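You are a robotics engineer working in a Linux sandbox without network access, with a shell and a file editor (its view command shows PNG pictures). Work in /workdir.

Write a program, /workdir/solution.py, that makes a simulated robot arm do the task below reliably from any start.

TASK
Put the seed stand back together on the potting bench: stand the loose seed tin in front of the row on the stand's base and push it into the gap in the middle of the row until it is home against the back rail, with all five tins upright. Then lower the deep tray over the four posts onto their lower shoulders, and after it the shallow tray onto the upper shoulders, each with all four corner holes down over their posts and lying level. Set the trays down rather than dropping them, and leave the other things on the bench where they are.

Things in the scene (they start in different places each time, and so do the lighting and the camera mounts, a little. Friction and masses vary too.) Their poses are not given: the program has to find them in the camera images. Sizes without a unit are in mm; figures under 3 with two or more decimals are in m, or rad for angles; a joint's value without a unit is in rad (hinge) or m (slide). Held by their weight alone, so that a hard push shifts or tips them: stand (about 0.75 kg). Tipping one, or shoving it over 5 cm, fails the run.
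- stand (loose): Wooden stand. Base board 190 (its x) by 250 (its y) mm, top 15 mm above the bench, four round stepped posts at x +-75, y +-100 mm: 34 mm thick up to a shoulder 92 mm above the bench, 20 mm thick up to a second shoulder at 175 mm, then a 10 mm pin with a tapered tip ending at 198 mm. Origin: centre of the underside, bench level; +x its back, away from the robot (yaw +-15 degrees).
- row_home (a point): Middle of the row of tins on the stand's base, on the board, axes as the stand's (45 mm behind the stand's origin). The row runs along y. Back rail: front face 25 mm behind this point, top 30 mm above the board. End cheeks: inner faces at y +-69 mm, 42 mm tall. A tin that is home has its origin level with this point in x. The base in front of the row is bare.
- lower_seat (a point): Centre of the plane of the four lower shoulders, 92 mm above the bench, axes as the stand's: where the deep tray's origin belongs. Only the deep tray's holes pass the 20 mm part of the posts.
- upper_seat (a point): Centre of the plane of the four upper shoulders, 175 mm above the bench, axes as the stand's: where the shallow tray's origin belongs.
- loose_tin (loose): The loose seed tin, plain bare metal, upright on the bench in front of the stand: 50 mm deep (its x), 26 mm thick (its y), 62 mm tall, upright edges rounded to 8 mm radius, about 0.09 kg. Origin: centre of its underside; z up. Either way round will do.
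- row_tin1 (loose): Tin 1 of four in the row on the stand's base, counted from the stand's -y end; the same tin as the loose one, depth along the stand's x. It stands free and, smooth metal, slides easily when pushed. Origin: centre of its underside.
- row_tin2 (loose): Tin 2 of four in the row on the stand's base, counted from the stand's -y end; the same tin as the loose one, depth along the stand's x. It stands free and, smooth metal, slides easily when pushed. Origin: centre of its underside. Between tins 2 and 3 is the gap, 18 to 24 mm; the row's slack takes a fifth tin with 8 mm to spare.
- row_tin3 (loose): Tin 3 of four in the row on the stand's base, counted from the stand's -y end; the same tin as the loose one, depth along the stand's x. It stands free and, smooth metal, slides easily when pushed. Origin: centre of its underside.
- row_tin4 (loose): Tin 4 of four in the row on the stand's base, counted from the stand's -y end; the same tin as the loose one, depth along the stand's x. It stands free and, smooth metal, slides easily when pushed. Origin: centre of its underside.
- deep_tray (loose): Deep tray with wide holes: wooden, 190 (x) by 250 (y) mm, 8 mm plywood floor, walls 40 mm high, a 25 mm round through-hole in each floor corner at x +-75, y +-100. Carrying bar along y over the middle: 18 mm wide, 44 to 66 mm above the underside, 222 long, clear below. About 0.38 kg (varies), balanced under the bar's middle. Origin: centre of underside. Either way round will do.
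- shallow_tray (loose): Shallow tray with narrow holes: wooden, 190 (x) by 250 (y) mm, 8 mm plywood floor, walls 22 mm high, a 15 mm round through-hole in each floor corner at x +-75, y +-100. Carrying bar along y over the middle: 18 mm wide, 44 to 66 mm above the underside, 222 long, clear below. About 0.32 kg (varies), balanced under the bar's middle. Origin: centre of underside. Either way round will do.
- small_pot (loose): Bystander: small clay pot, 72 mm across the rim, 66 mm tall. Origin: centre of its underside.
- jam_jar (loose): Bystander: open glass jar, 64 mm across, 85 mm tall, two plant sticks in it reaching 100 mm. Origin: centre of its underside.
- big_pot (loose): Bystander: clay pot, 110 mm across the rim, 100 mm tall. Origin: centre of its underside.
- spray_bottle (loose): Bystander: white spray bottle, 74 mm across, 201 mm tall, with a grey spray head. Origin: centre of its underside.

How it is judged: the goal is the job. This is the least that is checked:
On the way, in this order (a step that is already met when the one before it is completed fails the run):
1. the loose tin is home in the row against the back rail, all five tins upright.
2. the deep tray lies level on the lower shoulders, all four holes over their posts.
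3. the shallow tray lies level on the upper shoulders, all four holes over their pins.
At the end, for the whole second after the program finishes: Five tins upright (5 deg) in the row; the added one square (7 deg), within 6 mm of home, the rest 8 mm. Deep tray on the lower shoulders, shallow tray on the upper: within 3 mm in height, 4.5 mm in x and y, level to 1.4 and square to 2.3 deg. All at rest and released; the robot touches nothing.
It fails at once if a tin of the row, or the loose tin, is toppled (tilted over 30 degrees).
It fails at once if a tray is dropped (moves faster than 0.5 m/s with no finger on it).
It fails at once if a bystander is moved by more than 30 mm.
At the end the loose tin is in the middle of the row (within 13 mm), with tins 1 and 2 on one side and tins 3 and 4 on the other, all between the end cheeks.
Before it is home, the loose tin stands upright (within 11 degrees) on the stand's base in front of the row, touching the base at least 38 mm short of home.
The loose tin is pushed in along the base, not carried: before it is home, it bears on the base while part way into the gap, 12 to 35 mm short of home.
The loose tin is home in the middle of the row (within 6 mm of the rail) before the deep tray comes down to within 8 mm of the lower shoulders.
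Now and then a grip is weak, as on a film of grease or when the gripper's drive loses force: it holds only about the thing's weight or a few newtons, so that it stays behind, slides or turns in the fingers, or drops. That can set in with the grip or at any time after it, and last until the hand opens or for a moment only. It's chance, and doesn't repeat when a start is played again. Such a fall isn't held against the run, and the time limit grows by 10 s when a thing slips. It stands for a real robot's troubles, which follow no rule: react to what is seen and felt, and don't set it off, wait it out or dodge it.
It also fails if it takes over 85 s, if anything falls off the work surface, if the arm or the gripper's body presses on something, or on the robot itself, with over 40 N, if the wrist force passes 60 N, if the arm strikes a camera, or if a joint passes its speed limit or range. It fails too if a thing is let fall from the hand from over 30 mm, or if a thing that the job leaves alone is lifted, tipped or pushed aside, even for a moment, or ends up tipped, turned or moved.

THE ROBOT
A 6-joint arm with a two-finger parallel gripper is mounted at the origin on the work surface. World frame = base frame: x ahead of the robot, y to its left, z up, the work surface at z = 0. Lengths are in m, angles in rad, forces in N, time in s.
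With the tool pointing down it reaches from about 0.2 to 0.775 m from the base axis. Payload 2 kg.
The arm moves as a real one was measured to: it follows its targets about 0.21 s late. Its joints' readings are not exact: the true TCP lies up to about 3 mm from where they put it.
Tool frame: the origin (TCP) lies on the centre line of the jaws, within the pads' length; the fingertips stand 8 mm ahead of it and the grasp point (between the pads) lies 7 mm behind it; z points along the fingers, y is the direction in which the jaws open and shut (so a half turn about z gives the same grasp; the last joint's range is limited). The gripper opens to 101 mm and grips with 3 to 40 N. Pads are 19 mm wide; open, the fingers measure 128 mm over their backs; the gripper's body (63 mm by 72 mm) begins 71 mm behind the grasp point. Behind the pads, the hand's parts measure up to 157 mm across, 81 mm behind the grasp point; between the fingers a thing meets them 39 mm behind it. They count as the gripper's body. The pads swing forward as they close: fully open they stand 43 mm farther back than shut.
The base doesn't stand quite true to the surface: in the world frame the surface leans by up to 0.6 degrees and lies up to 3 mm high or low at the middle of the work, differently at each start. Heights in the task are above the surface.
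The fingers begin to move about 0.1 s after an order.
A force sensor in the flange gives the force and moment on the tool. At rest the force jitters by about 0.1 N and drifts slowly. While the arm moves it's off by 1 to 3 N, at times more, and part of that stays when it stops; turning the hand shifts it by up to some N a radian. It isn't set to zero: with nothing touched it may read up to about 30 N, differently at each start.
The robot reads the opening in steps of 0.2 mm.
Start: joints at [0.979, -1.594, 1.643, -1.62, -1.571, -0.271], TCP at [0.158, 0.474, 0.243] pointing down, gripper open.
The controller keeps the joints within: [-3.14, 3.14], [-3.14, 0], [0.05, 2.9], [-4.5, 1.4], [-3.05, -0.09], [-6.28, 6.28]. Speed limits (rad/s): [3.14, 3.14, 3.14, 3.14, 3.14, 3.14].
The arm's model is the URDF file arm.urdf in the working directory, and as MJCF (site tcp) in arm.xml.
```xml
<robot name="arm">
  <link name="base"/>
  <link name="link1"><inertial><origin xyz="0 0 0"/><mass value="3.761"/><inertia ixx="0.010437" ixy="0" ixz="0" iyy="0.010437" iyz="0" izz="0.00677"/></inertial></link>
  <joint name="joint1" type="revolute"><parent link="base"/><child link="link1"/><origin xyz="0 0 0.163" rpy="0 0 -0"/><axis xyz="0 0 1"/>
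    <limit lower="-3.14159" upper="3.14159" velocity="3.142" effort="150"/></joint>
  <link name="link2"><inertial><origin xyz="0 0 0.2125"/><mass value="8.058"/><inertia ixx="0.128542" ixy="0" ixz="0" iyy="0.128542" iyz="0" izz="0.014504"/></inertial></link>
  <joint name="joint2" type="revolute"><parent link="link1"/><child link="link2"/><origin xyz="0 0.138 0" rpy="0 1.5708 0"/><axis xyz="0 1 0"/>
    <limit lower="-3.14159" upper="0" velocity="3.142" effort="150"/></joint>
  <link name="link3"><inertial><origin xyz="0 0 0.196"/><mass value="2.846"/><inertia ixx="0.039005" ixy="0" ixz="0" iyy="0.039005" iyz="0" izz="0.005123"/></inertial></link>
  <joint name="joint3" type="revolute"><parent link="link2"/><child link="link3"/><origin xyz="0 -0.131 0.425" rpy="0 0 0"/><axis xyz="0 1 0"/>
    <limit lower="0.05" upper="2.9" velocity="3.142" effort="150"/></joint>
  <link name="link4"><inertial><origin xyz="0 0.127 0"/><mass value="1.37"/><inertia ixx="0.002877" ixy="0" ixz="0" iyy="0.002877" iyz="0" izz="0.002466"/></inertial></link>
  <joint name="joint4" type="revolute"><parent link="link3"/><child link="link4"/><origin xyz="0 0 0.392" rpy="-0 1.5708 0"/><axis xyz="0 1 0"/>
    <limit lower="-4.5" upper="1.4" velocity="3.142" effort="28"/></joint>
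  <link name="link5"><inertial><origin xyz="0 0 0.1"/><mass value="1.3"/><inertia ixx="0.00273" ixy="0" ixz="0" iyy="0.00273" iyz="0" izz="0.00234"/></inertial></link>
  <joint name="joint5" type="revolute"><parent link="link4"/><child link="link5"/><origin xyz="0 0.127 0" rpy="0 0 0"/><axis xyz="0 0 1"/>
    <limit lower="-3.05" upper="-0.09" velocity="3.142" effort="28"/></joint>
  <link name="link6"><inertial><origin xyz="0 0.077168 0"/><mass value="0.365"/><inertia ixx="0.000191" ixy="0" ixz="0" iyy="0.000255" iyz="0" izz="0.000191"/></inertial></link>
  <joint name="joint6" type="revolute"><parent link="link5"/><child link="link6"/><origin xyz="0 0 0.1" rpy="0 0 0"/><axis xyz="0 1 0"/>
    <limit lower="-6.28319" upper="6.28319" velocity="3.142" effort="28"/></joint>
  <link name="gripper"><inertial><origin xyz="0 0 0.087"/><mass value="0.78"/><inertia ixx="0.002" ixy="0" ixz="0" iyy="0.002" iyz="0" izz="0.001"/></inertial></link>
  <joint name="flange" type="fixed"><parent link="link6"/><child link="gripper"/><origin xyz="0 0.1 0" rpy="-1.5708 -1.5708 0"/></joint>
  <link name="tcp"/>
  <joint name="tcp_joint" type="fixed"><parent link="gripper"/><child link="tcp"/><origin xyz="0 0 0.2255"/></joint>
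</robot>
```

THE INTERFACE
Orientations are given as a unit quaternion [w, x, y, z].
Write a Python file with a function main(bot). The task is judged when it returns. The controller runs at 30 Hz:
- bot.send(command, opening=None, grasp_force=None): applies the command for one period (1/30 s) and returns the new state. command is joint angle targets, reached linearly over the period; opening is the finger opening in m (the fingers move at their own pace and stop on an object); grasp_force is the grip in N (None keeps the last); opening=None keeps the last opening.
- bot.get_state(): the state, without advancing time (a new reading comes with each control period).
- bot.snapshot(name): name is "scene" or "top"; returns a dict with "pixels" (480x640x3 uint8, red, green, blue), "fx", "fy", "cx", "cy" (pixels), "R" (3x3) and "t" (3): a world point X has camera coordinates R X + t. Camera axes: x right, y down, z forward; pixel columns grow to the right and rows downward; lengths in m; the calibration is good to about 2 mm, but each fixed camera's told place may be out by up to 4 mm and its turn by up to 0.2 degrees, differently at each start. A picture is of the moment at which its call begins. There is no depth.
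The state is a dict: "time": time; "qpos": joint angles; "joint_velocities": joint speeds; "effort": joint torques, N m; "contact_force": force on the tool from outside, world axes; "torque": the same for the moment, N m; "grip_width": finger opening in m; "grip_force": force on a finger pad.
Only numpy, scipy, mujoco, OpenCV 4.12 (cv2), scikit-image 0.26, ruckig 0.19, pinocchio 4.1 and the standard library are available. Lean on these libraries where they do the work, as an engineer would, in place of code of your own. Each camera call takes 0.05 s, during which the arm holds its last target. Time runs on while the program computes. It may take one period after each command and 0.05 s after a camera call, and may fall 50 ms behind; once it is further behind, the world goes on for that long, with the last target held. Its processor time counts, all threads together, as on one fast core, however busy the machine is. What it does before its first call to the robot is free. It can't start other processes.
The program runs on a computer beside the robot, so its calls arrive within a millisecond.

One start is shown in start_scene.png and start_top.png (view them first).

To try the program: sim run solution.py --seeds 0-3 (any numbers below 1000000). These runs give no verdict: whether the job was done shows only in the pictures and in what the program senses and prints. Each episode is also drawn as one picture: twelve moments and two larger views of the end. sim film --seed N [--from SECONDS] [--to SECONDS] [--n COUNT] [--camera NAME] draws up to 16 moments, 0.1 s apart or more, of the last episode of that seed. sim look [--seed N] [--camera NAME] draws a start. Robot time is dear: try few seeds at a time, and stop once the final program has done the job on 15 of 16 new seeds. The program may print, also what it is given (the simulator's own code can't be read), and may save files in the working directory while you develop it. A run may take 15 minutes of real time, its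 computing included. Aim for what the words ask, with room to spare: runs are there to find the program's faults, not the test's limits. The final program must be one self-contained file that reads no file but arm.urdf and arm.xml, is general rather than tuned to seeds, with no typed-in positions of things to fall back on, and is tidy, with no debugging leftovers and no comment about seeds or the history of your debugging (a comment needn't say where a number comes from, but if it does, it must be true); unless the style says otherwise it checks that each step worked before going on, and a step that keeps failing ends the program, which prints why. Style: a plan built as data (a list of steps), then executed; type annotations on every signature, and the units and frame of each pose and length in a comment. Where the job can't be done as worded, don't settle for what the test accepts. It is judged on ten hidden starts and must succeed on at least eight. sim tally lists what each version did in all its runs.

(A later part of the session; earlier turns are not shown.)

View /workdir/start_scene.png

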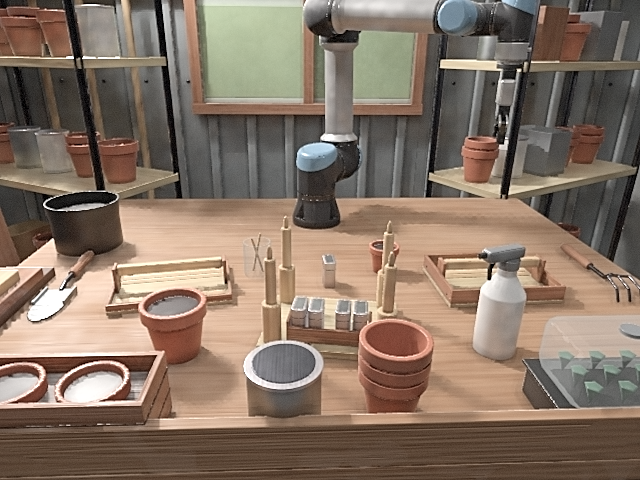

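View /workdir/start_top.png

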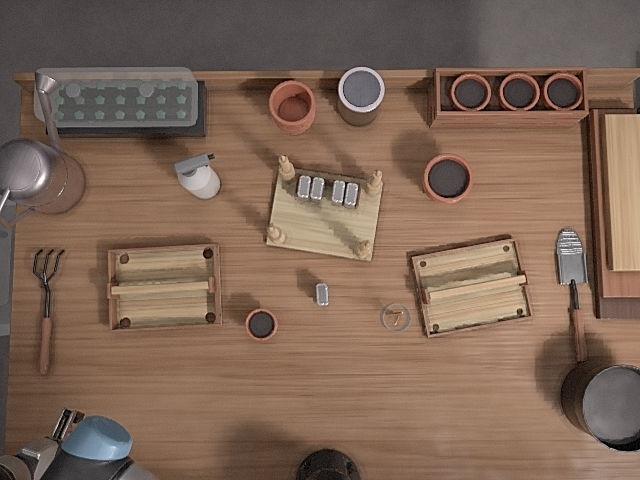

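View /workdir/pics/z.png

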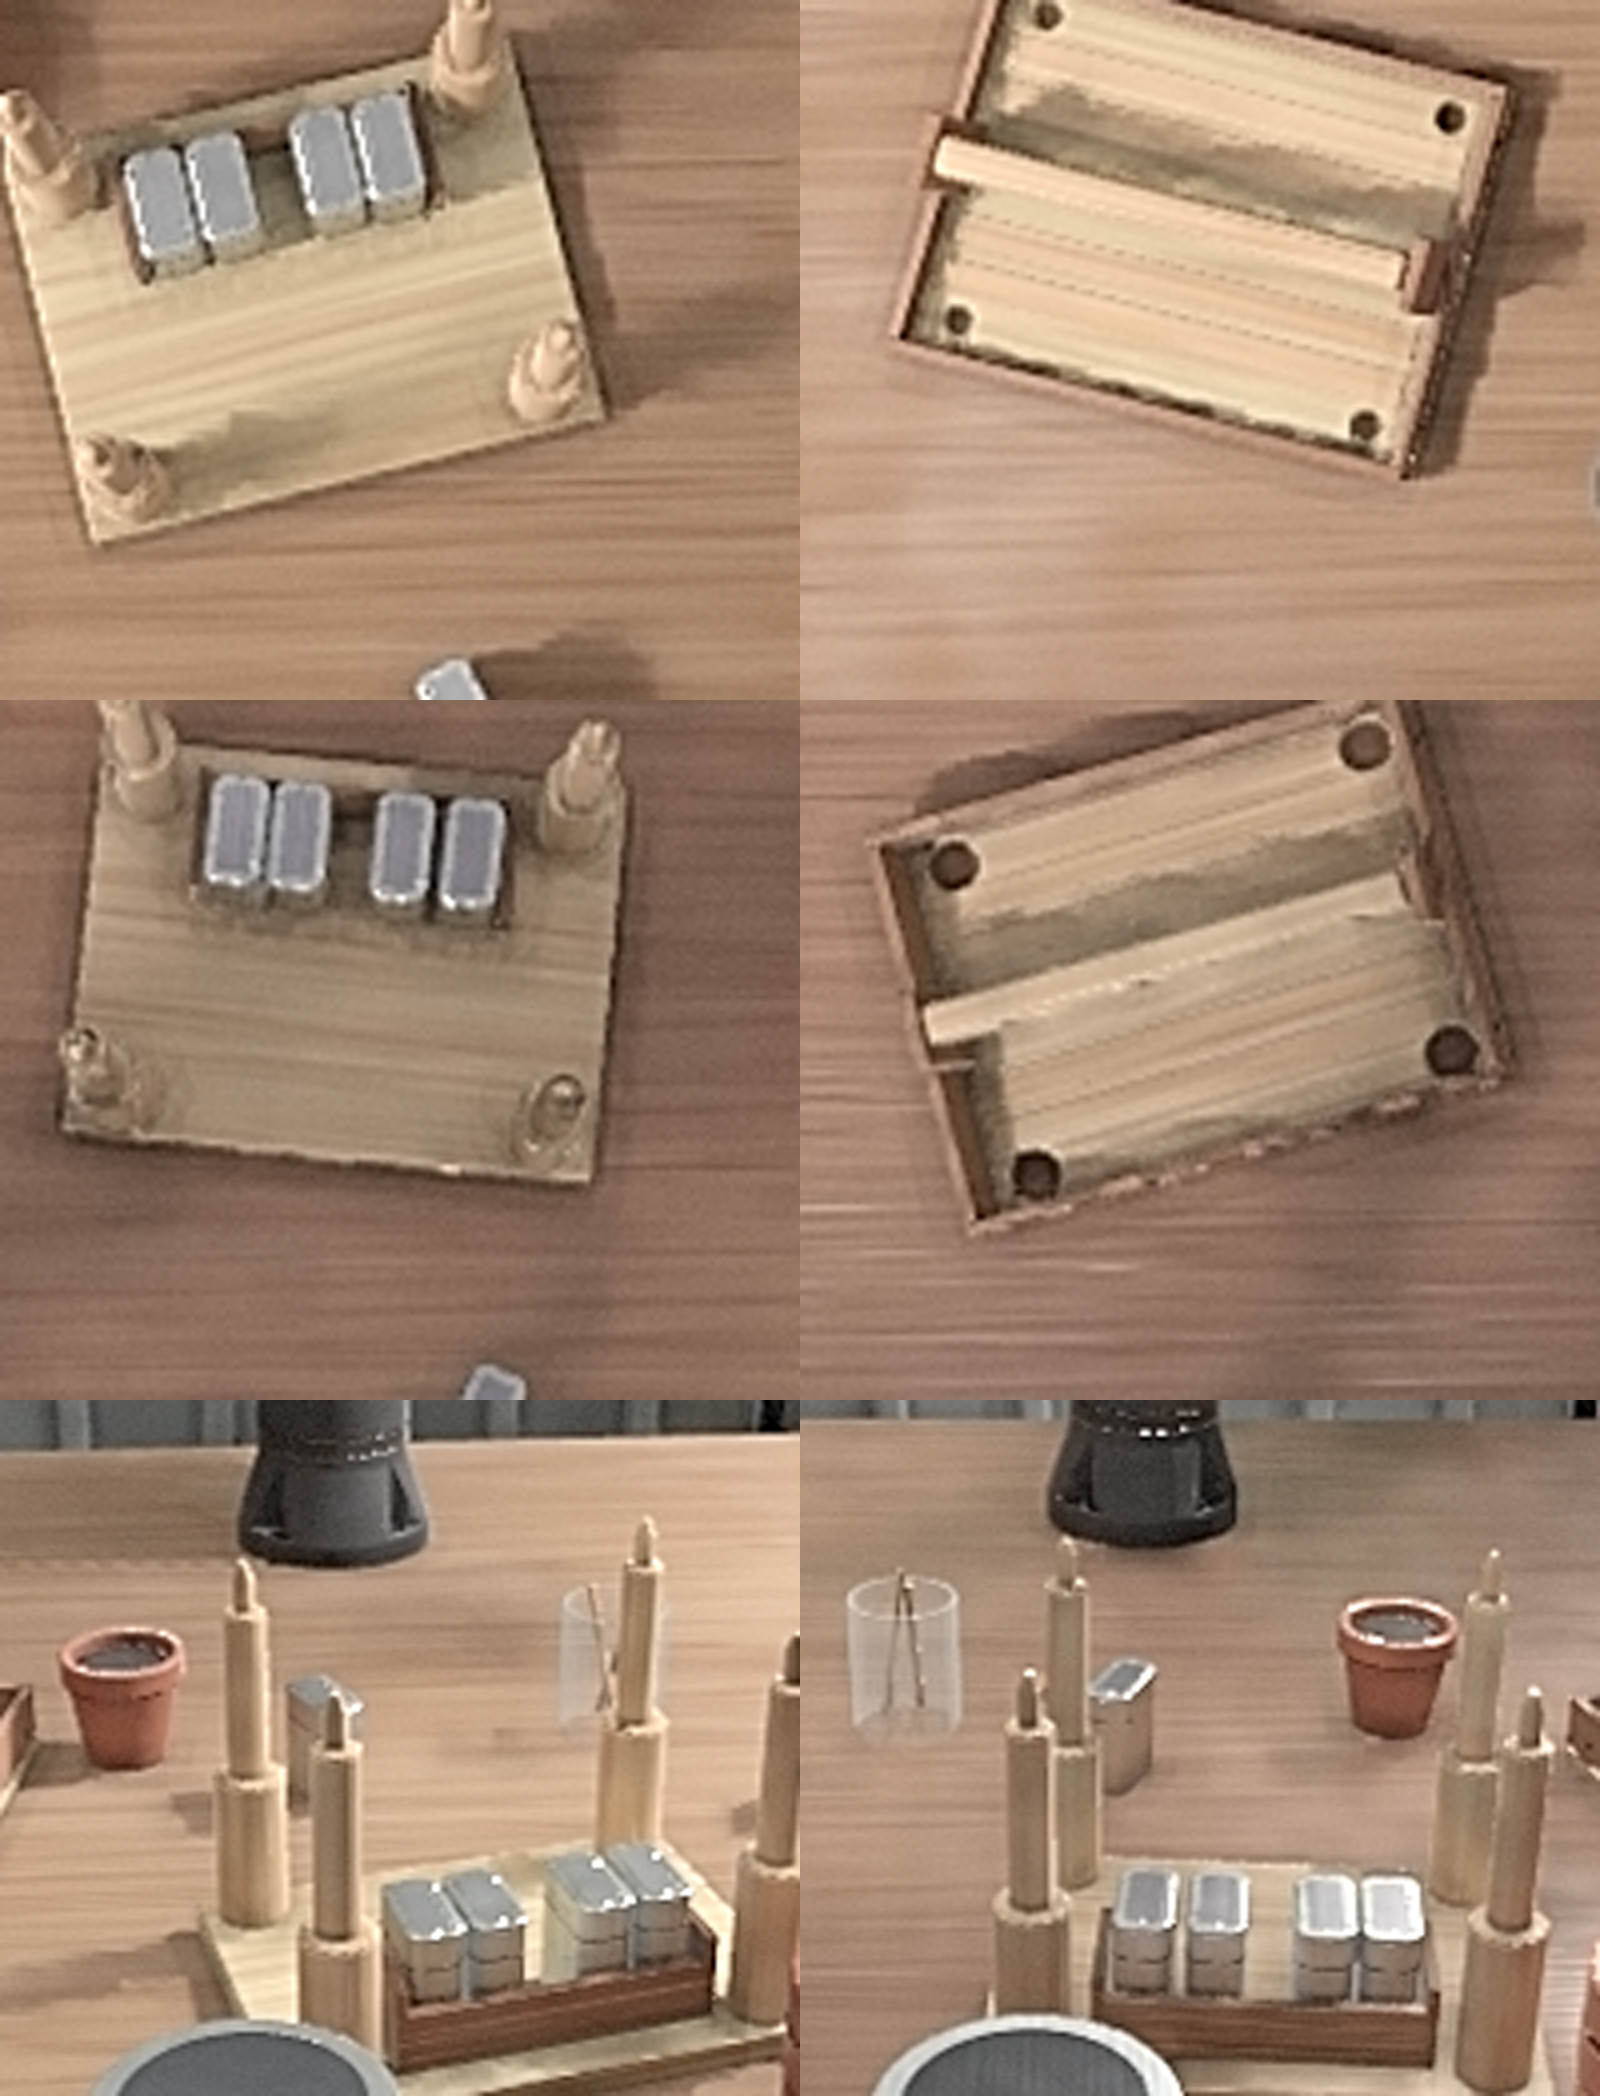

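```bash
cd /workdir; cat > dev/f.py <<'E'
import pickle,glob,numpy as np,cv2
D=[pickle.load(open(f,'rb')) for f in sorted(glob.glob('data/cap_*.pkl'))]
rows=[]
for i in (0,3,4,7):
    im=np.mean([s['pixels'] for s in D[i]['top']],0).astype(np.float32)[110:380,70:570]
    L=np.log(cv2.GaussianBlur(im,(0,0),0.7)+8)
    L-=np.median(L.reshape(-1,3),0)
    pale=L[...,1]-0.65*L[...,0]-0.35*L[...,2]
    grey=L[...,2]-L[...,0]
    rows.append(np.hstack([np.clip(128+pale*1000,0,255),np.clip(128+grey*220,0,255),np.clip(128+L.mean(2)*150,0,255)]))
cv2.imwrite('pics/z.png',np.vstack(rows).astype(np.uint8))
E
python dev/f.py; python -c "
import mujoco,ruckig,pinocchio,scipy,numpy;print(mujoco.__version__,scipy.__version__,numpy.__version__); print(mujoco.mj_multiRay.__doc__); print(mujoco.mj_ray.__doc__)"
```

View /workdir/pics/z.png

```text
3.10.0 1.16.1 2.3.5
mj_multiRay(m: mujoco._structs.MjModel, d: mujoco._structs.MjData, pnt: typing.Annotated[numpy.typing.NDArray[numpy.float64], "[3, 1]"], vec: typing.Annotated[numpy.typing.NDArray[numpy.float64], "[m, 1]"], geomgroup: typing.Annotated[numpy.typing.NDArray[numpy.uint8], "[6, 1]"] | None, flg_static: bool, bodyexclude: typing.SupportsInt | typing.SupportsIndex, geomid: typing.Annotated[numpy.typing.NDArray[numpy.int32], "[m, 1]", "flags.writeable"], dist: typing.Annotated[numpy.typing.NDArray[numpy.float64], "[m, 1]", "flags.writeable"], normal: typing.Annotated[numpy.typing.NDArray[numpy.float64], "[m, 1]", "flags.writeable"] | None, nray: typing.SupportsInt | typing.SupportsIndex, cutoff: typing.SupportsFloat | typing.SupportsIndex) -> None

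Intersect multiple rays emanating from a single point, compute normals if given. Similar semantics to mj_ray, but vec, normal and dist are arrays. Geoms further than cutoff are ignored.

mj_ray(m: mujoco._structs.MjModel, d: mujoco._structs.MjData, pnt: typing.Annotated[numpy.typing.NDArray[numpy.float64], "[3, 1]"], vec: typing.Annotated[numpy.typing.NDArray[numpy.float64], "[3, 1]"], geomgroup: typing.Annotated[numpy.typing.NDArray[numpy.uint8], "[6, 1]"] | None, flg_static: bool, bodyexclude: typing.SupportsInt | typing.SupportsIndex, geomid: typing.Annotated[numpy.typing.NDArray[numpy.int32], "[1, 1]", "flags.writeable"] | None, normal: typing.Annotated[numpy.typing.NDArray[numpy.float64], "[3, 1]", "flags.writeable"] | None = None) -> float

Intersect ray (pnt+x*vec, x>=0) with visible geoms, except geoms in bodyexclude. Return distance (x) to nearest surface, or -1 if no intersection. geomgroup, flg_static are as in mjvOption; geomgroup==NULL skips group exclusion.
```

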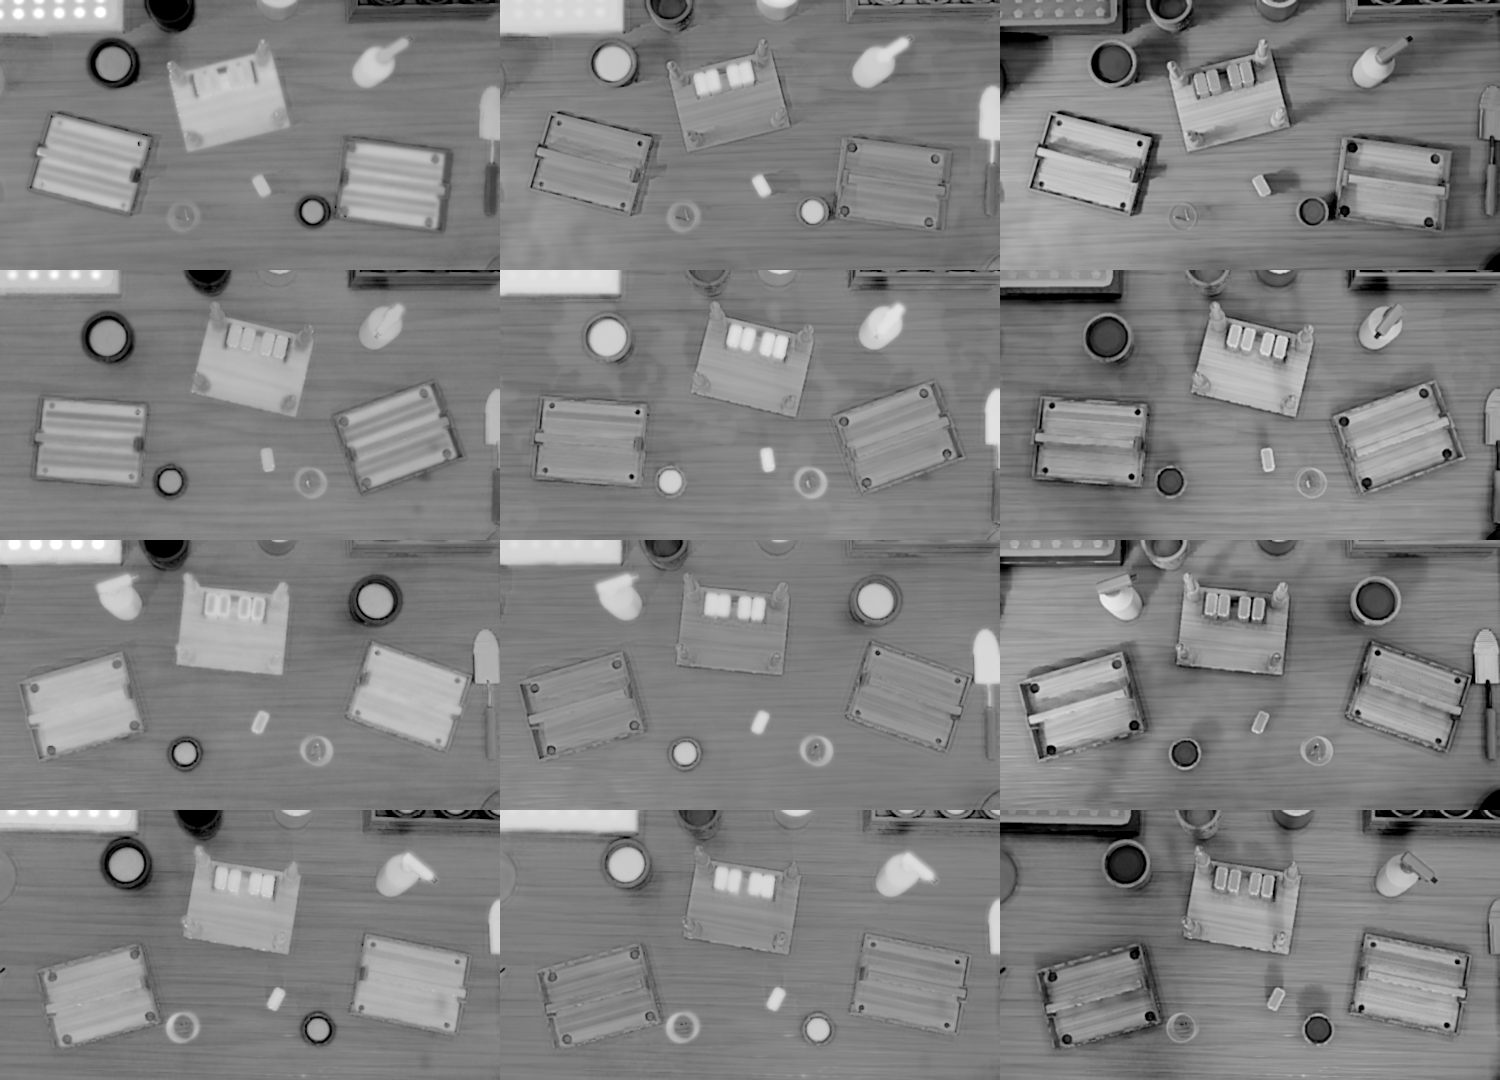

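```bash
cd /workdir; cat > dev/f.py <<'E'
import pickle,glob,numpy as np,cv2
D=[pickle.load(open(f,'rb')) for f in sorted(glob.glob('data/cap_*.pkl'))]
rows=[]
for i,n in ((0,'scene'),(4,'scene'),(7,'scene'),(4,'top')):
    im=np.mean([s['pixels'] for s in D[i][n]],0).astype(np.float32)
    L=np.log(im+8)
    L-=np.median(L[200:380,100:540].reshape(-1,3),0)
    L=L[190:370,240:560] if n=='scene' else L[150:330,90:410]
    pale=L[...,1]-0.65*L[...,0]-0.35*L[...,2]
    rows.append(cv2.resize(np.hstack([np.clip(100+pale*1400,0,255),np.clip(128+L.mean(2)*150,0,255)]),None,fx=2.7,fy=2.7,interpolation=cv2.INTER_CUBIC))
cv2.imwrite('pics/z.png',np.clip(np.vstack(rows),0,255).astype(np.uint8))
E
python dev/f.py
```

View /workdir/pics/z.png

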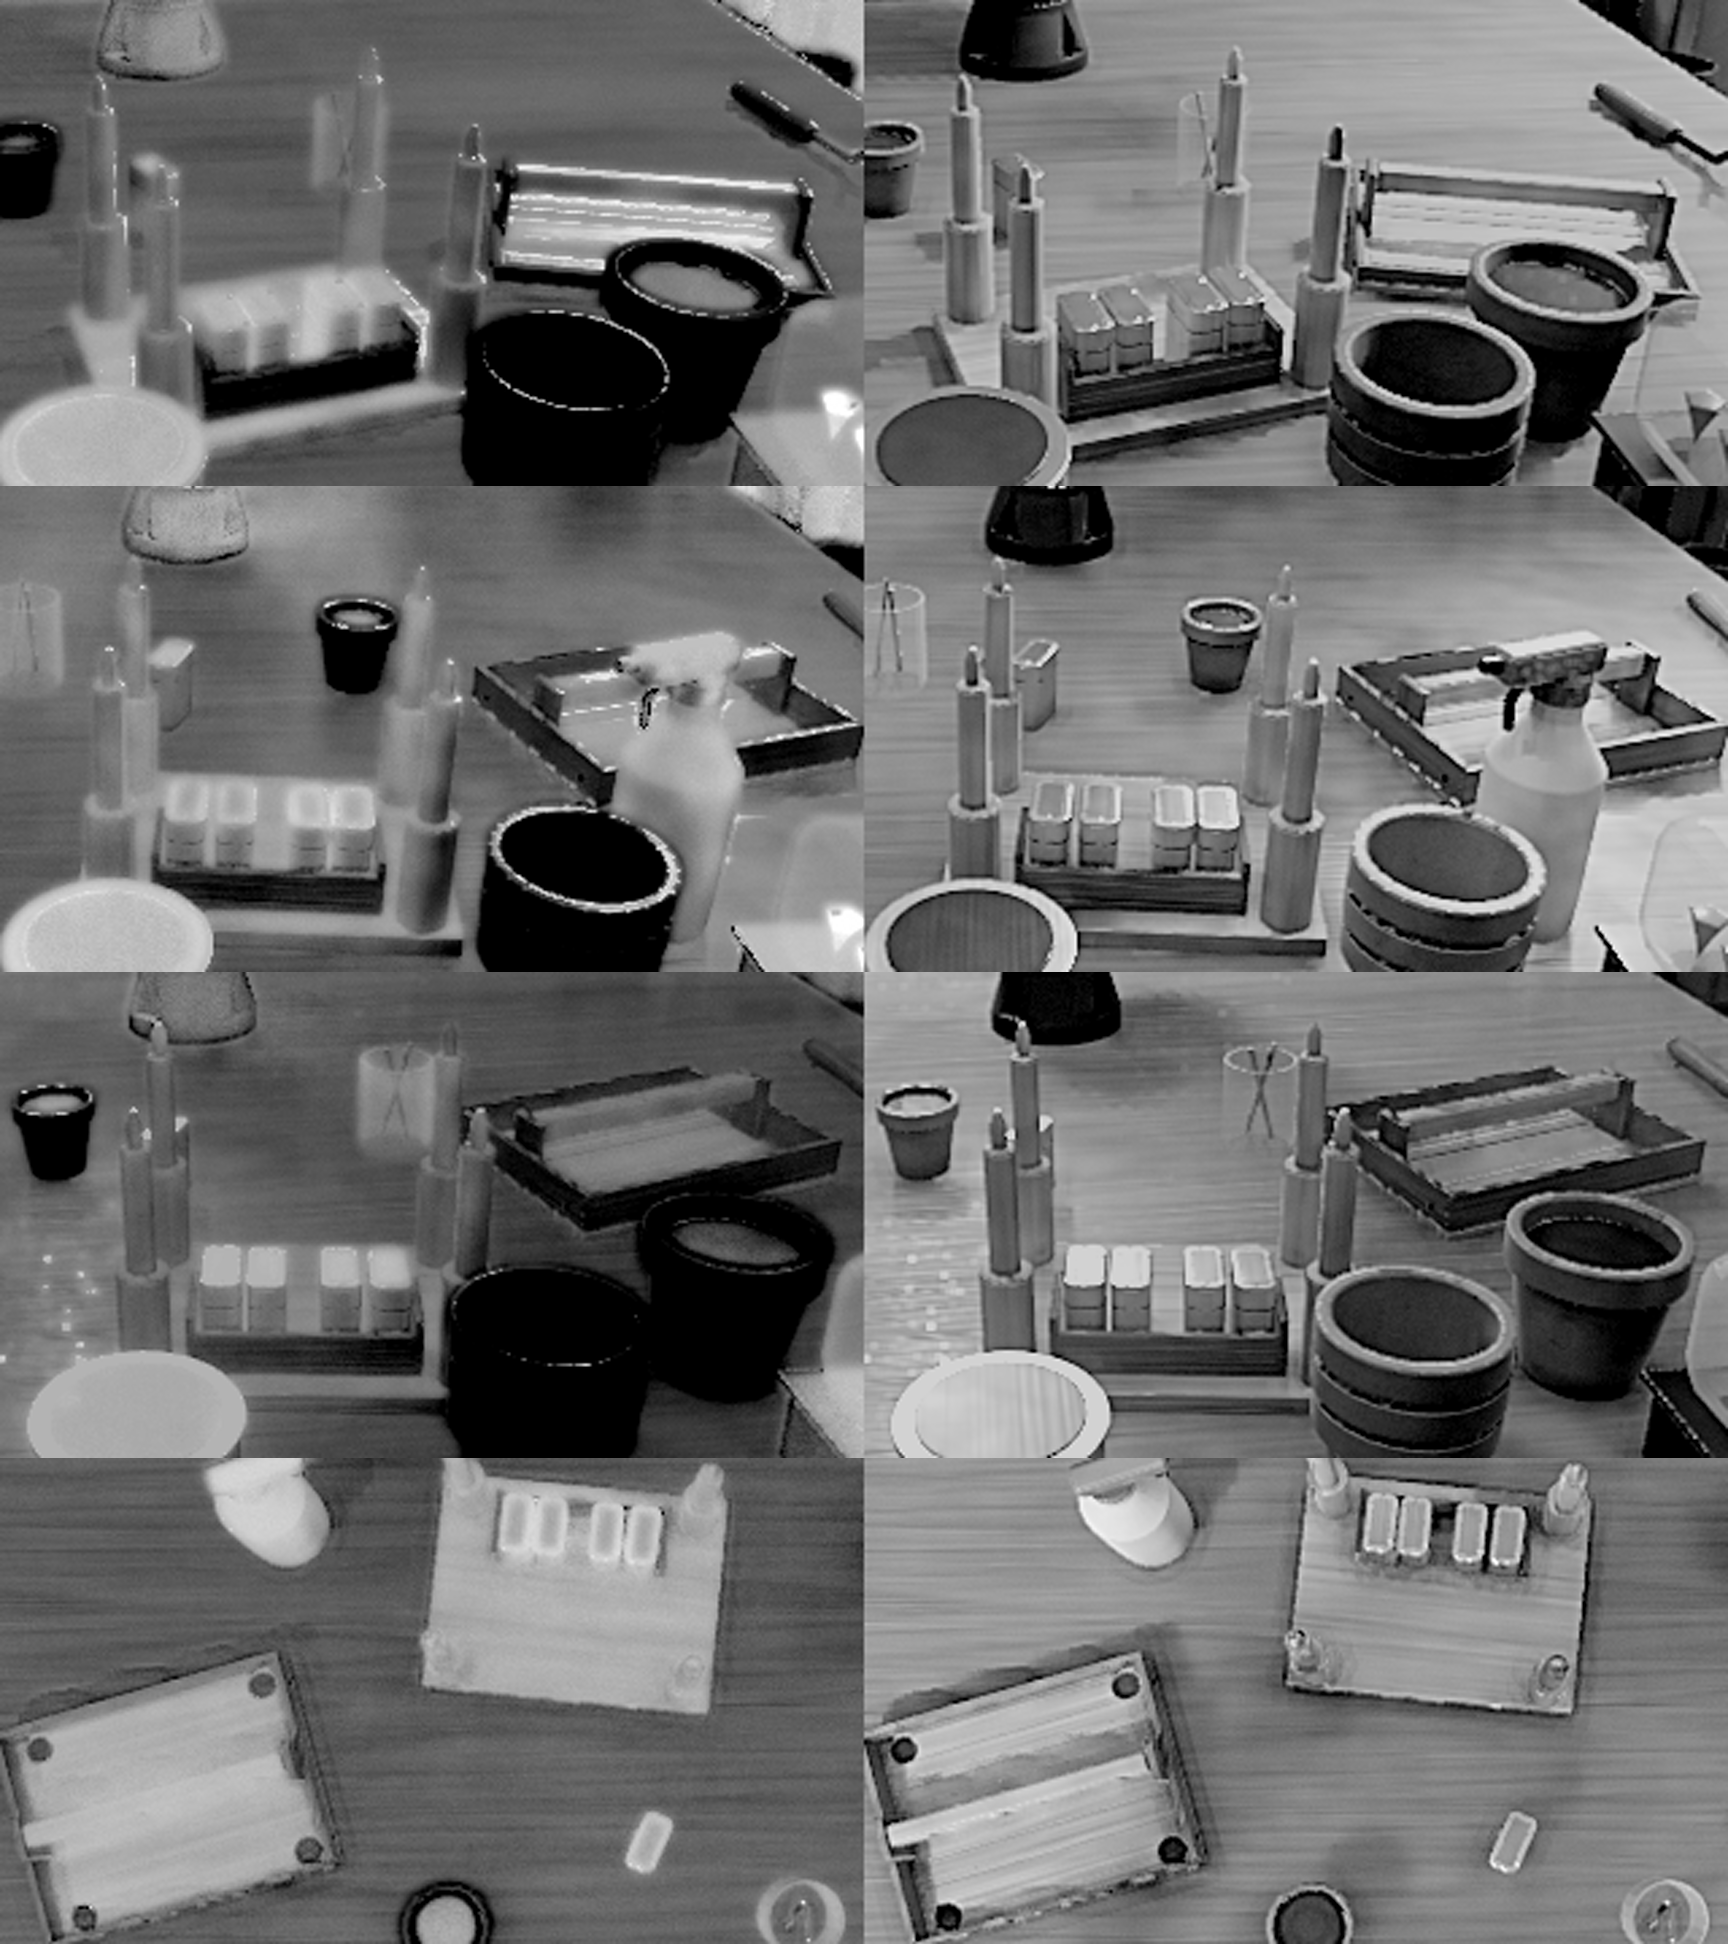

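```bash
cd /workdir; cat > dev/c.py <<'E'
import pickle,glob,numpy as np,cv2,time
from scipy.optimize import minimize
from scipy.ndimage import map_coordinates
D=[pickle.load(open(f,'rb')) for f in sorted(glob.glob('data/cap_*.pkl'))]
def proj(s,P):
    c=P@s['R'].T+s['t']; return np.stack([s['fx']*c[...,0]/c[...,2]+s['cx'],s['fy']*c[...,1]/c[...,2]+s['cy']],-1)
def samp(im,uv): return cv2.remap(im,uv.astype(np.float32),None,cv2.INTER_CUBIC,borderMode=cv2.BORDER_REPLICATE)
def grid(xs,ys,z): X,Y=np.meshgrid(xs,ys,indexing='ij'); return np.stack([X,Y,0*X+z],-1)
def Rz(a): return np.array([[np.cos(a),-np.sin(a),0],[np.sin(a),np.cos(a),0],[0,0,1]])
out=[];res=[]
for d in D:
    s=d['top'][0]; im=np.mean([s['pixels'] for s in d['top']],0).astype(np.float32)
    L=np.log(im+8); L-=np.median(L[110:380,70:570].reshape(-1,3),0)
    pale=L[...,1]-0.65*L[...,0]-0.35*L[...,2]; grey=L[...,2]-L[...,0]; lum=L.mean(2)
    xs=np.arange(.15,.85,.005);ys=np.arange(-.7,.7,.005)
    uv=proj(s,grid(xs,ys,.01)); M=np.clip(samp(pale,uv)/.05,0,1)*(samp(grey,uv)<.15)
    k=np.arange(-36,37)*.005;K=grid(k,k,0);S=[]
    yaws=np.radians(np.arange(-90,90,4))
    for a in yaws:
        Q=np.abs(K@Rz(a)); ins=(Q[...,0]<.09)&(Q[...,1]<.12); ring=(Q[...,0]<.115)&(Q[...,1]<.145)&~ins
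        S.append(cv2.filter2D(M,-1,(ins/ins.sum()-ring/ring.sum()).astype(np.float32)))
    S=np.array(S);B=S.max(0);r=[]
    for n in range(4):
        i,j=np.unravel_index(B.argmax(),B.shape);a=yaws[S[:,i,j].argmax()];r.append((xs[i],ys[j],a,B[i,j]));B[max(0,i-30):i+30,max(0,j-30):j+30]=-1
    print(np.round(r,3).tolist())
    for x,y,a,_ in r[:3]:
        if abs(y)<.2: continue
        best=None
        for rad in (.0125,.0075):
            th=np.linspace(0,6.283,24,endpoint=False);c=np.stack([np.cos(th),np.sin(th),0*th],-1)
            H=np.array([[i*.075,j*.1,.008] for i in(-1,1) for j in(-1,1)])
            def f(p):
                g=lambda rr: map_coordinates(lum,proj(s,(H[:,None]+c*rr)@Rz(p[2]/100).T+[p[0]/1e3,p[1]/1e3,p[3]/1e3]).transpose(2,0,1)[::-1],order=1).mean()
                return g(rad-.002)-g(rad+.002)
            st=min(([x*1e3+i,y*1e3+j,a*100+k,0] for i in(-6,-3,0,3,6) for j in (-6,-3,0,3,6) for k in (-3,0,3)),key=f)
            o=minimize(f,st,method='Powell')
            if best is None or o.fun<best[0]: best=(o.fun,rad,o.x)
        print('   ',np.round(best[0],2),best[1],np.round(best[2],1))
        p=best[2];res.append((d,best[1],p))
pickle.dump([(r[1],r[2]) for r in res],open('data/tr.pk','wb'))
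rows=[]
for rad in (.0125,.0075):
    row=[]
    for z in (.04 if rad>.01 else .022,.066):
        acc=[]
        for d,r,p in res:
            if r!=rad: continue
            im=np.mean([s['pixels'] for s in d['top']],0).astype(np.float32)
            G=grid(np.arange(-.11,.11,.0004),np.arange(-.14,.14,.0004),z)@Rz(p[2]/100).T+[p[0]/1e3,p[1]/1e3,p[3]/1e3]
            a=samp(im,proj(d['top'][0],G)); acc.append(a if p[1]>0 else a[:,::-1])
        a=np.clip(np.mean(acc,0),0,255).astype(np.uint8).copy()
        for x in(-95,95): cv2.line(a,(0,int((x+110)/.4)),(120,int((x+110)/.4)),(0,0,255))
        for y in(-125,125,-111,111): cv2.line(a,(int((y+140)/.4),200),(int((y+140)/.4),245),(0,0,255))
        row.append(a[...,::-1])
    rows.append(np.hstack(row))
cv2.imwrite('pics/z.png',np.vstack(rows))
E
python dev/c.py
```

View /workdir/pics/z.png

```text
[[0.495, 0.38, -0.244, 0.768], [0.43, -0.335, -0.175, 0.742], [0.61, 0.04, 0.244, 0.557], [0.6, -0.68, -1.571, 0.289]]
    -0.94 0.0075 [494.1 379.2 -27.   -3.9]
    -0.86 0.0125 [ 430.3 -330.1  -15.2   -7.8]
[[0.435, -0.385, 0.105, 0.774], [0.45, 0.385, 0.244, 0.713], [0.615, -0.7, -1.152, 0.262], [0.84, -0.7, -1.152, 0.222]]
    -0.95 0.0125 [ 4.34e+02 -3.78e+02  1.34e+01 -4.00e-01]
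    -1.24 0.0075 [4.508e+02 3.818e+02 2.720e+01 2.000e-01]
    -0.05 0.0075 [ 6.185e+02 -6.949e+02 -1.170e+02 -4.000e-01]
[[0.425, -0.355, -0.314, 0.771], [0.495, 0.365, 0.175, 0.733], [0.59, -0.025, 0.035, 0.569], [0.62, -0.695, 1.082, 0.206]]
    -0.75 0.0075 [ 423.2 -352.7  -28.9   -6.4]
    -0.68 0.0125 [491.7 360.4  19.3   1. ]
[[0.475, 0.36, -0.105, 0.446], [0.48, -0.355, 0.314, 0.389], [0.625, -0.015, -0.244, 0.315], [0.67, 0.135, -0.105, 0.086]]
    -1.17 0.0075 [473.8 355.6  -8.1   5.9]
    -0.86 0.0125 [ 477.7 -351.    33.4   -2.2]
[[0.49, -0.38, -0.384, 0.86], [0.475, 0.385, 0.244, 0.812], [0.645, 0.03, -0.105, 0.578], [0.595, -0.665, -1.571, 0.38]]
    -1.03 0.0075 [ 487.9 -383.1  -35.2   -6.1]
    -0.86 0.0125 [474.3 378.9  27.6  -0. ]
[[0.46, 0.36, 0.105, 0.74], [0.445, -0.38, 0.314, 0.712], [0.625, 0.0, -0.175, 0.573], [0.665, 0.15, -0.105, 0.12]]
    -0.66 0.0075 [ 4.585e+02  3.589e+02  9.500e+00 -3.000e-01]
    -0.64 0.0125 [ 444.  -374.3   31.7   -0. ]
[[0.43, -0.365, -0.105, 0.642], [0.475, 0.365, 0.244, 0.57], [0.61, -0.015, -0.035, 0.543], [0.615, -0.7, -1.082, 0.162]]
    -0.75 0.0075 [ 430.7 -365.5  -12.5    2.6]
    -0.63 0.0125 [478.2 359.5  25.5   0.5]
[[0.47, -0.36, -0.175, 0.788], [0.42, 0.365, 0.314, 0.666], [0.615, 0.035, -0.105, 0.473], [0.615, -0.695, 1.082, 0.256]]
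    -1.0 0.0075 [ 469.8 -361.9  -17.6   -7. ]
    -0.75 0.0125 [421.2 358.3  29.4   1.8]
```

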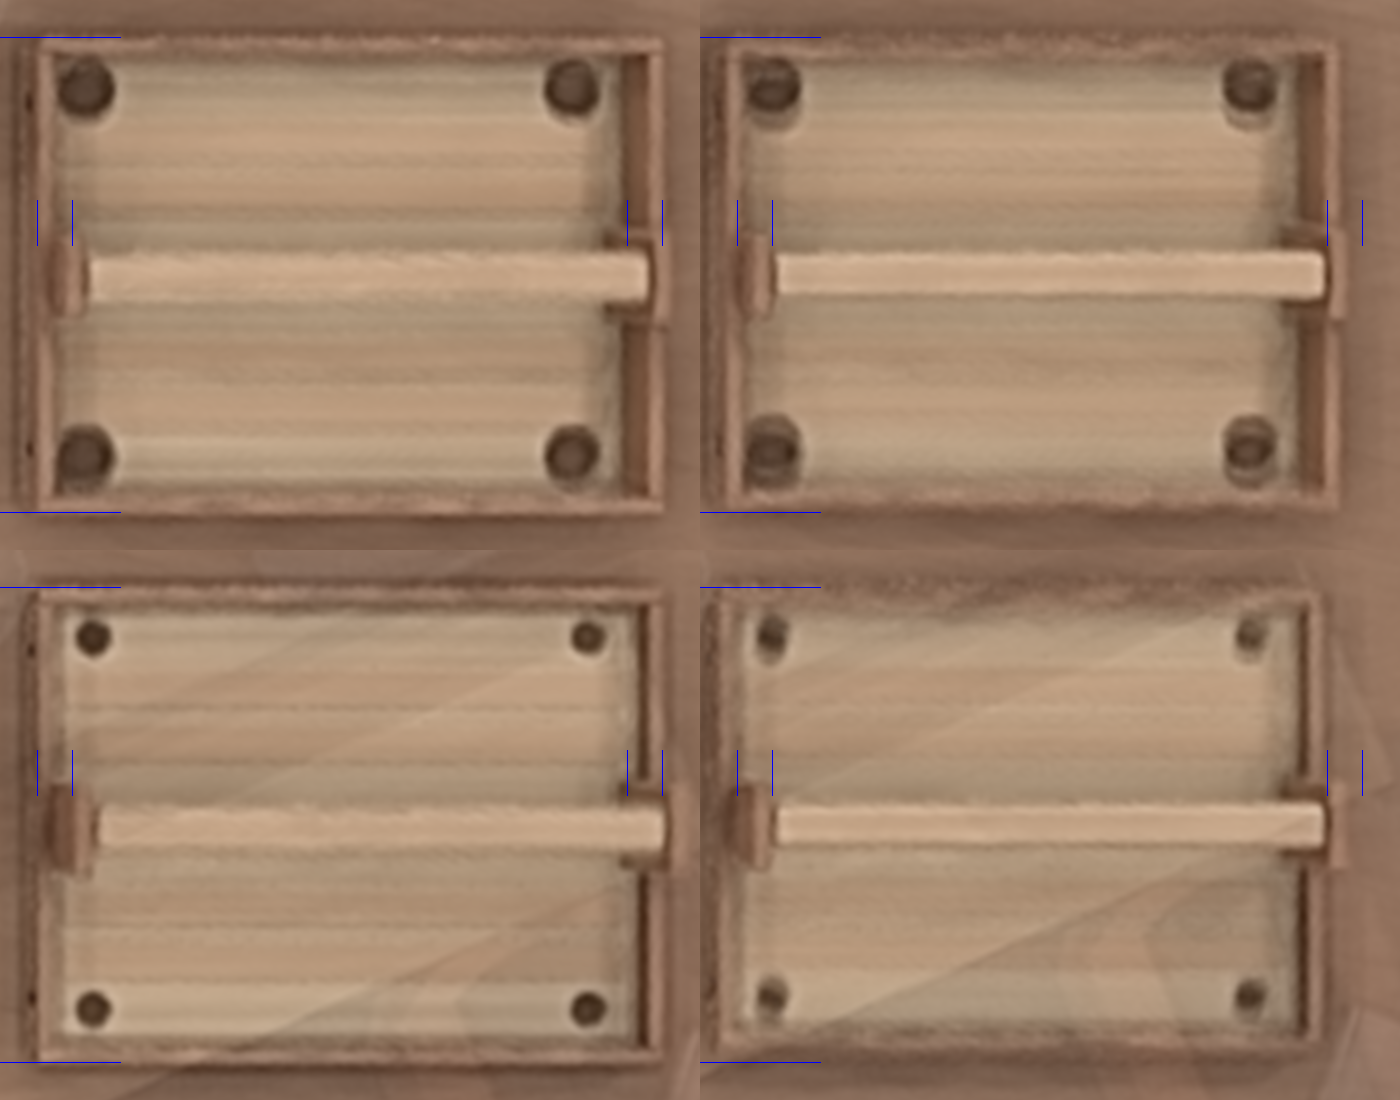

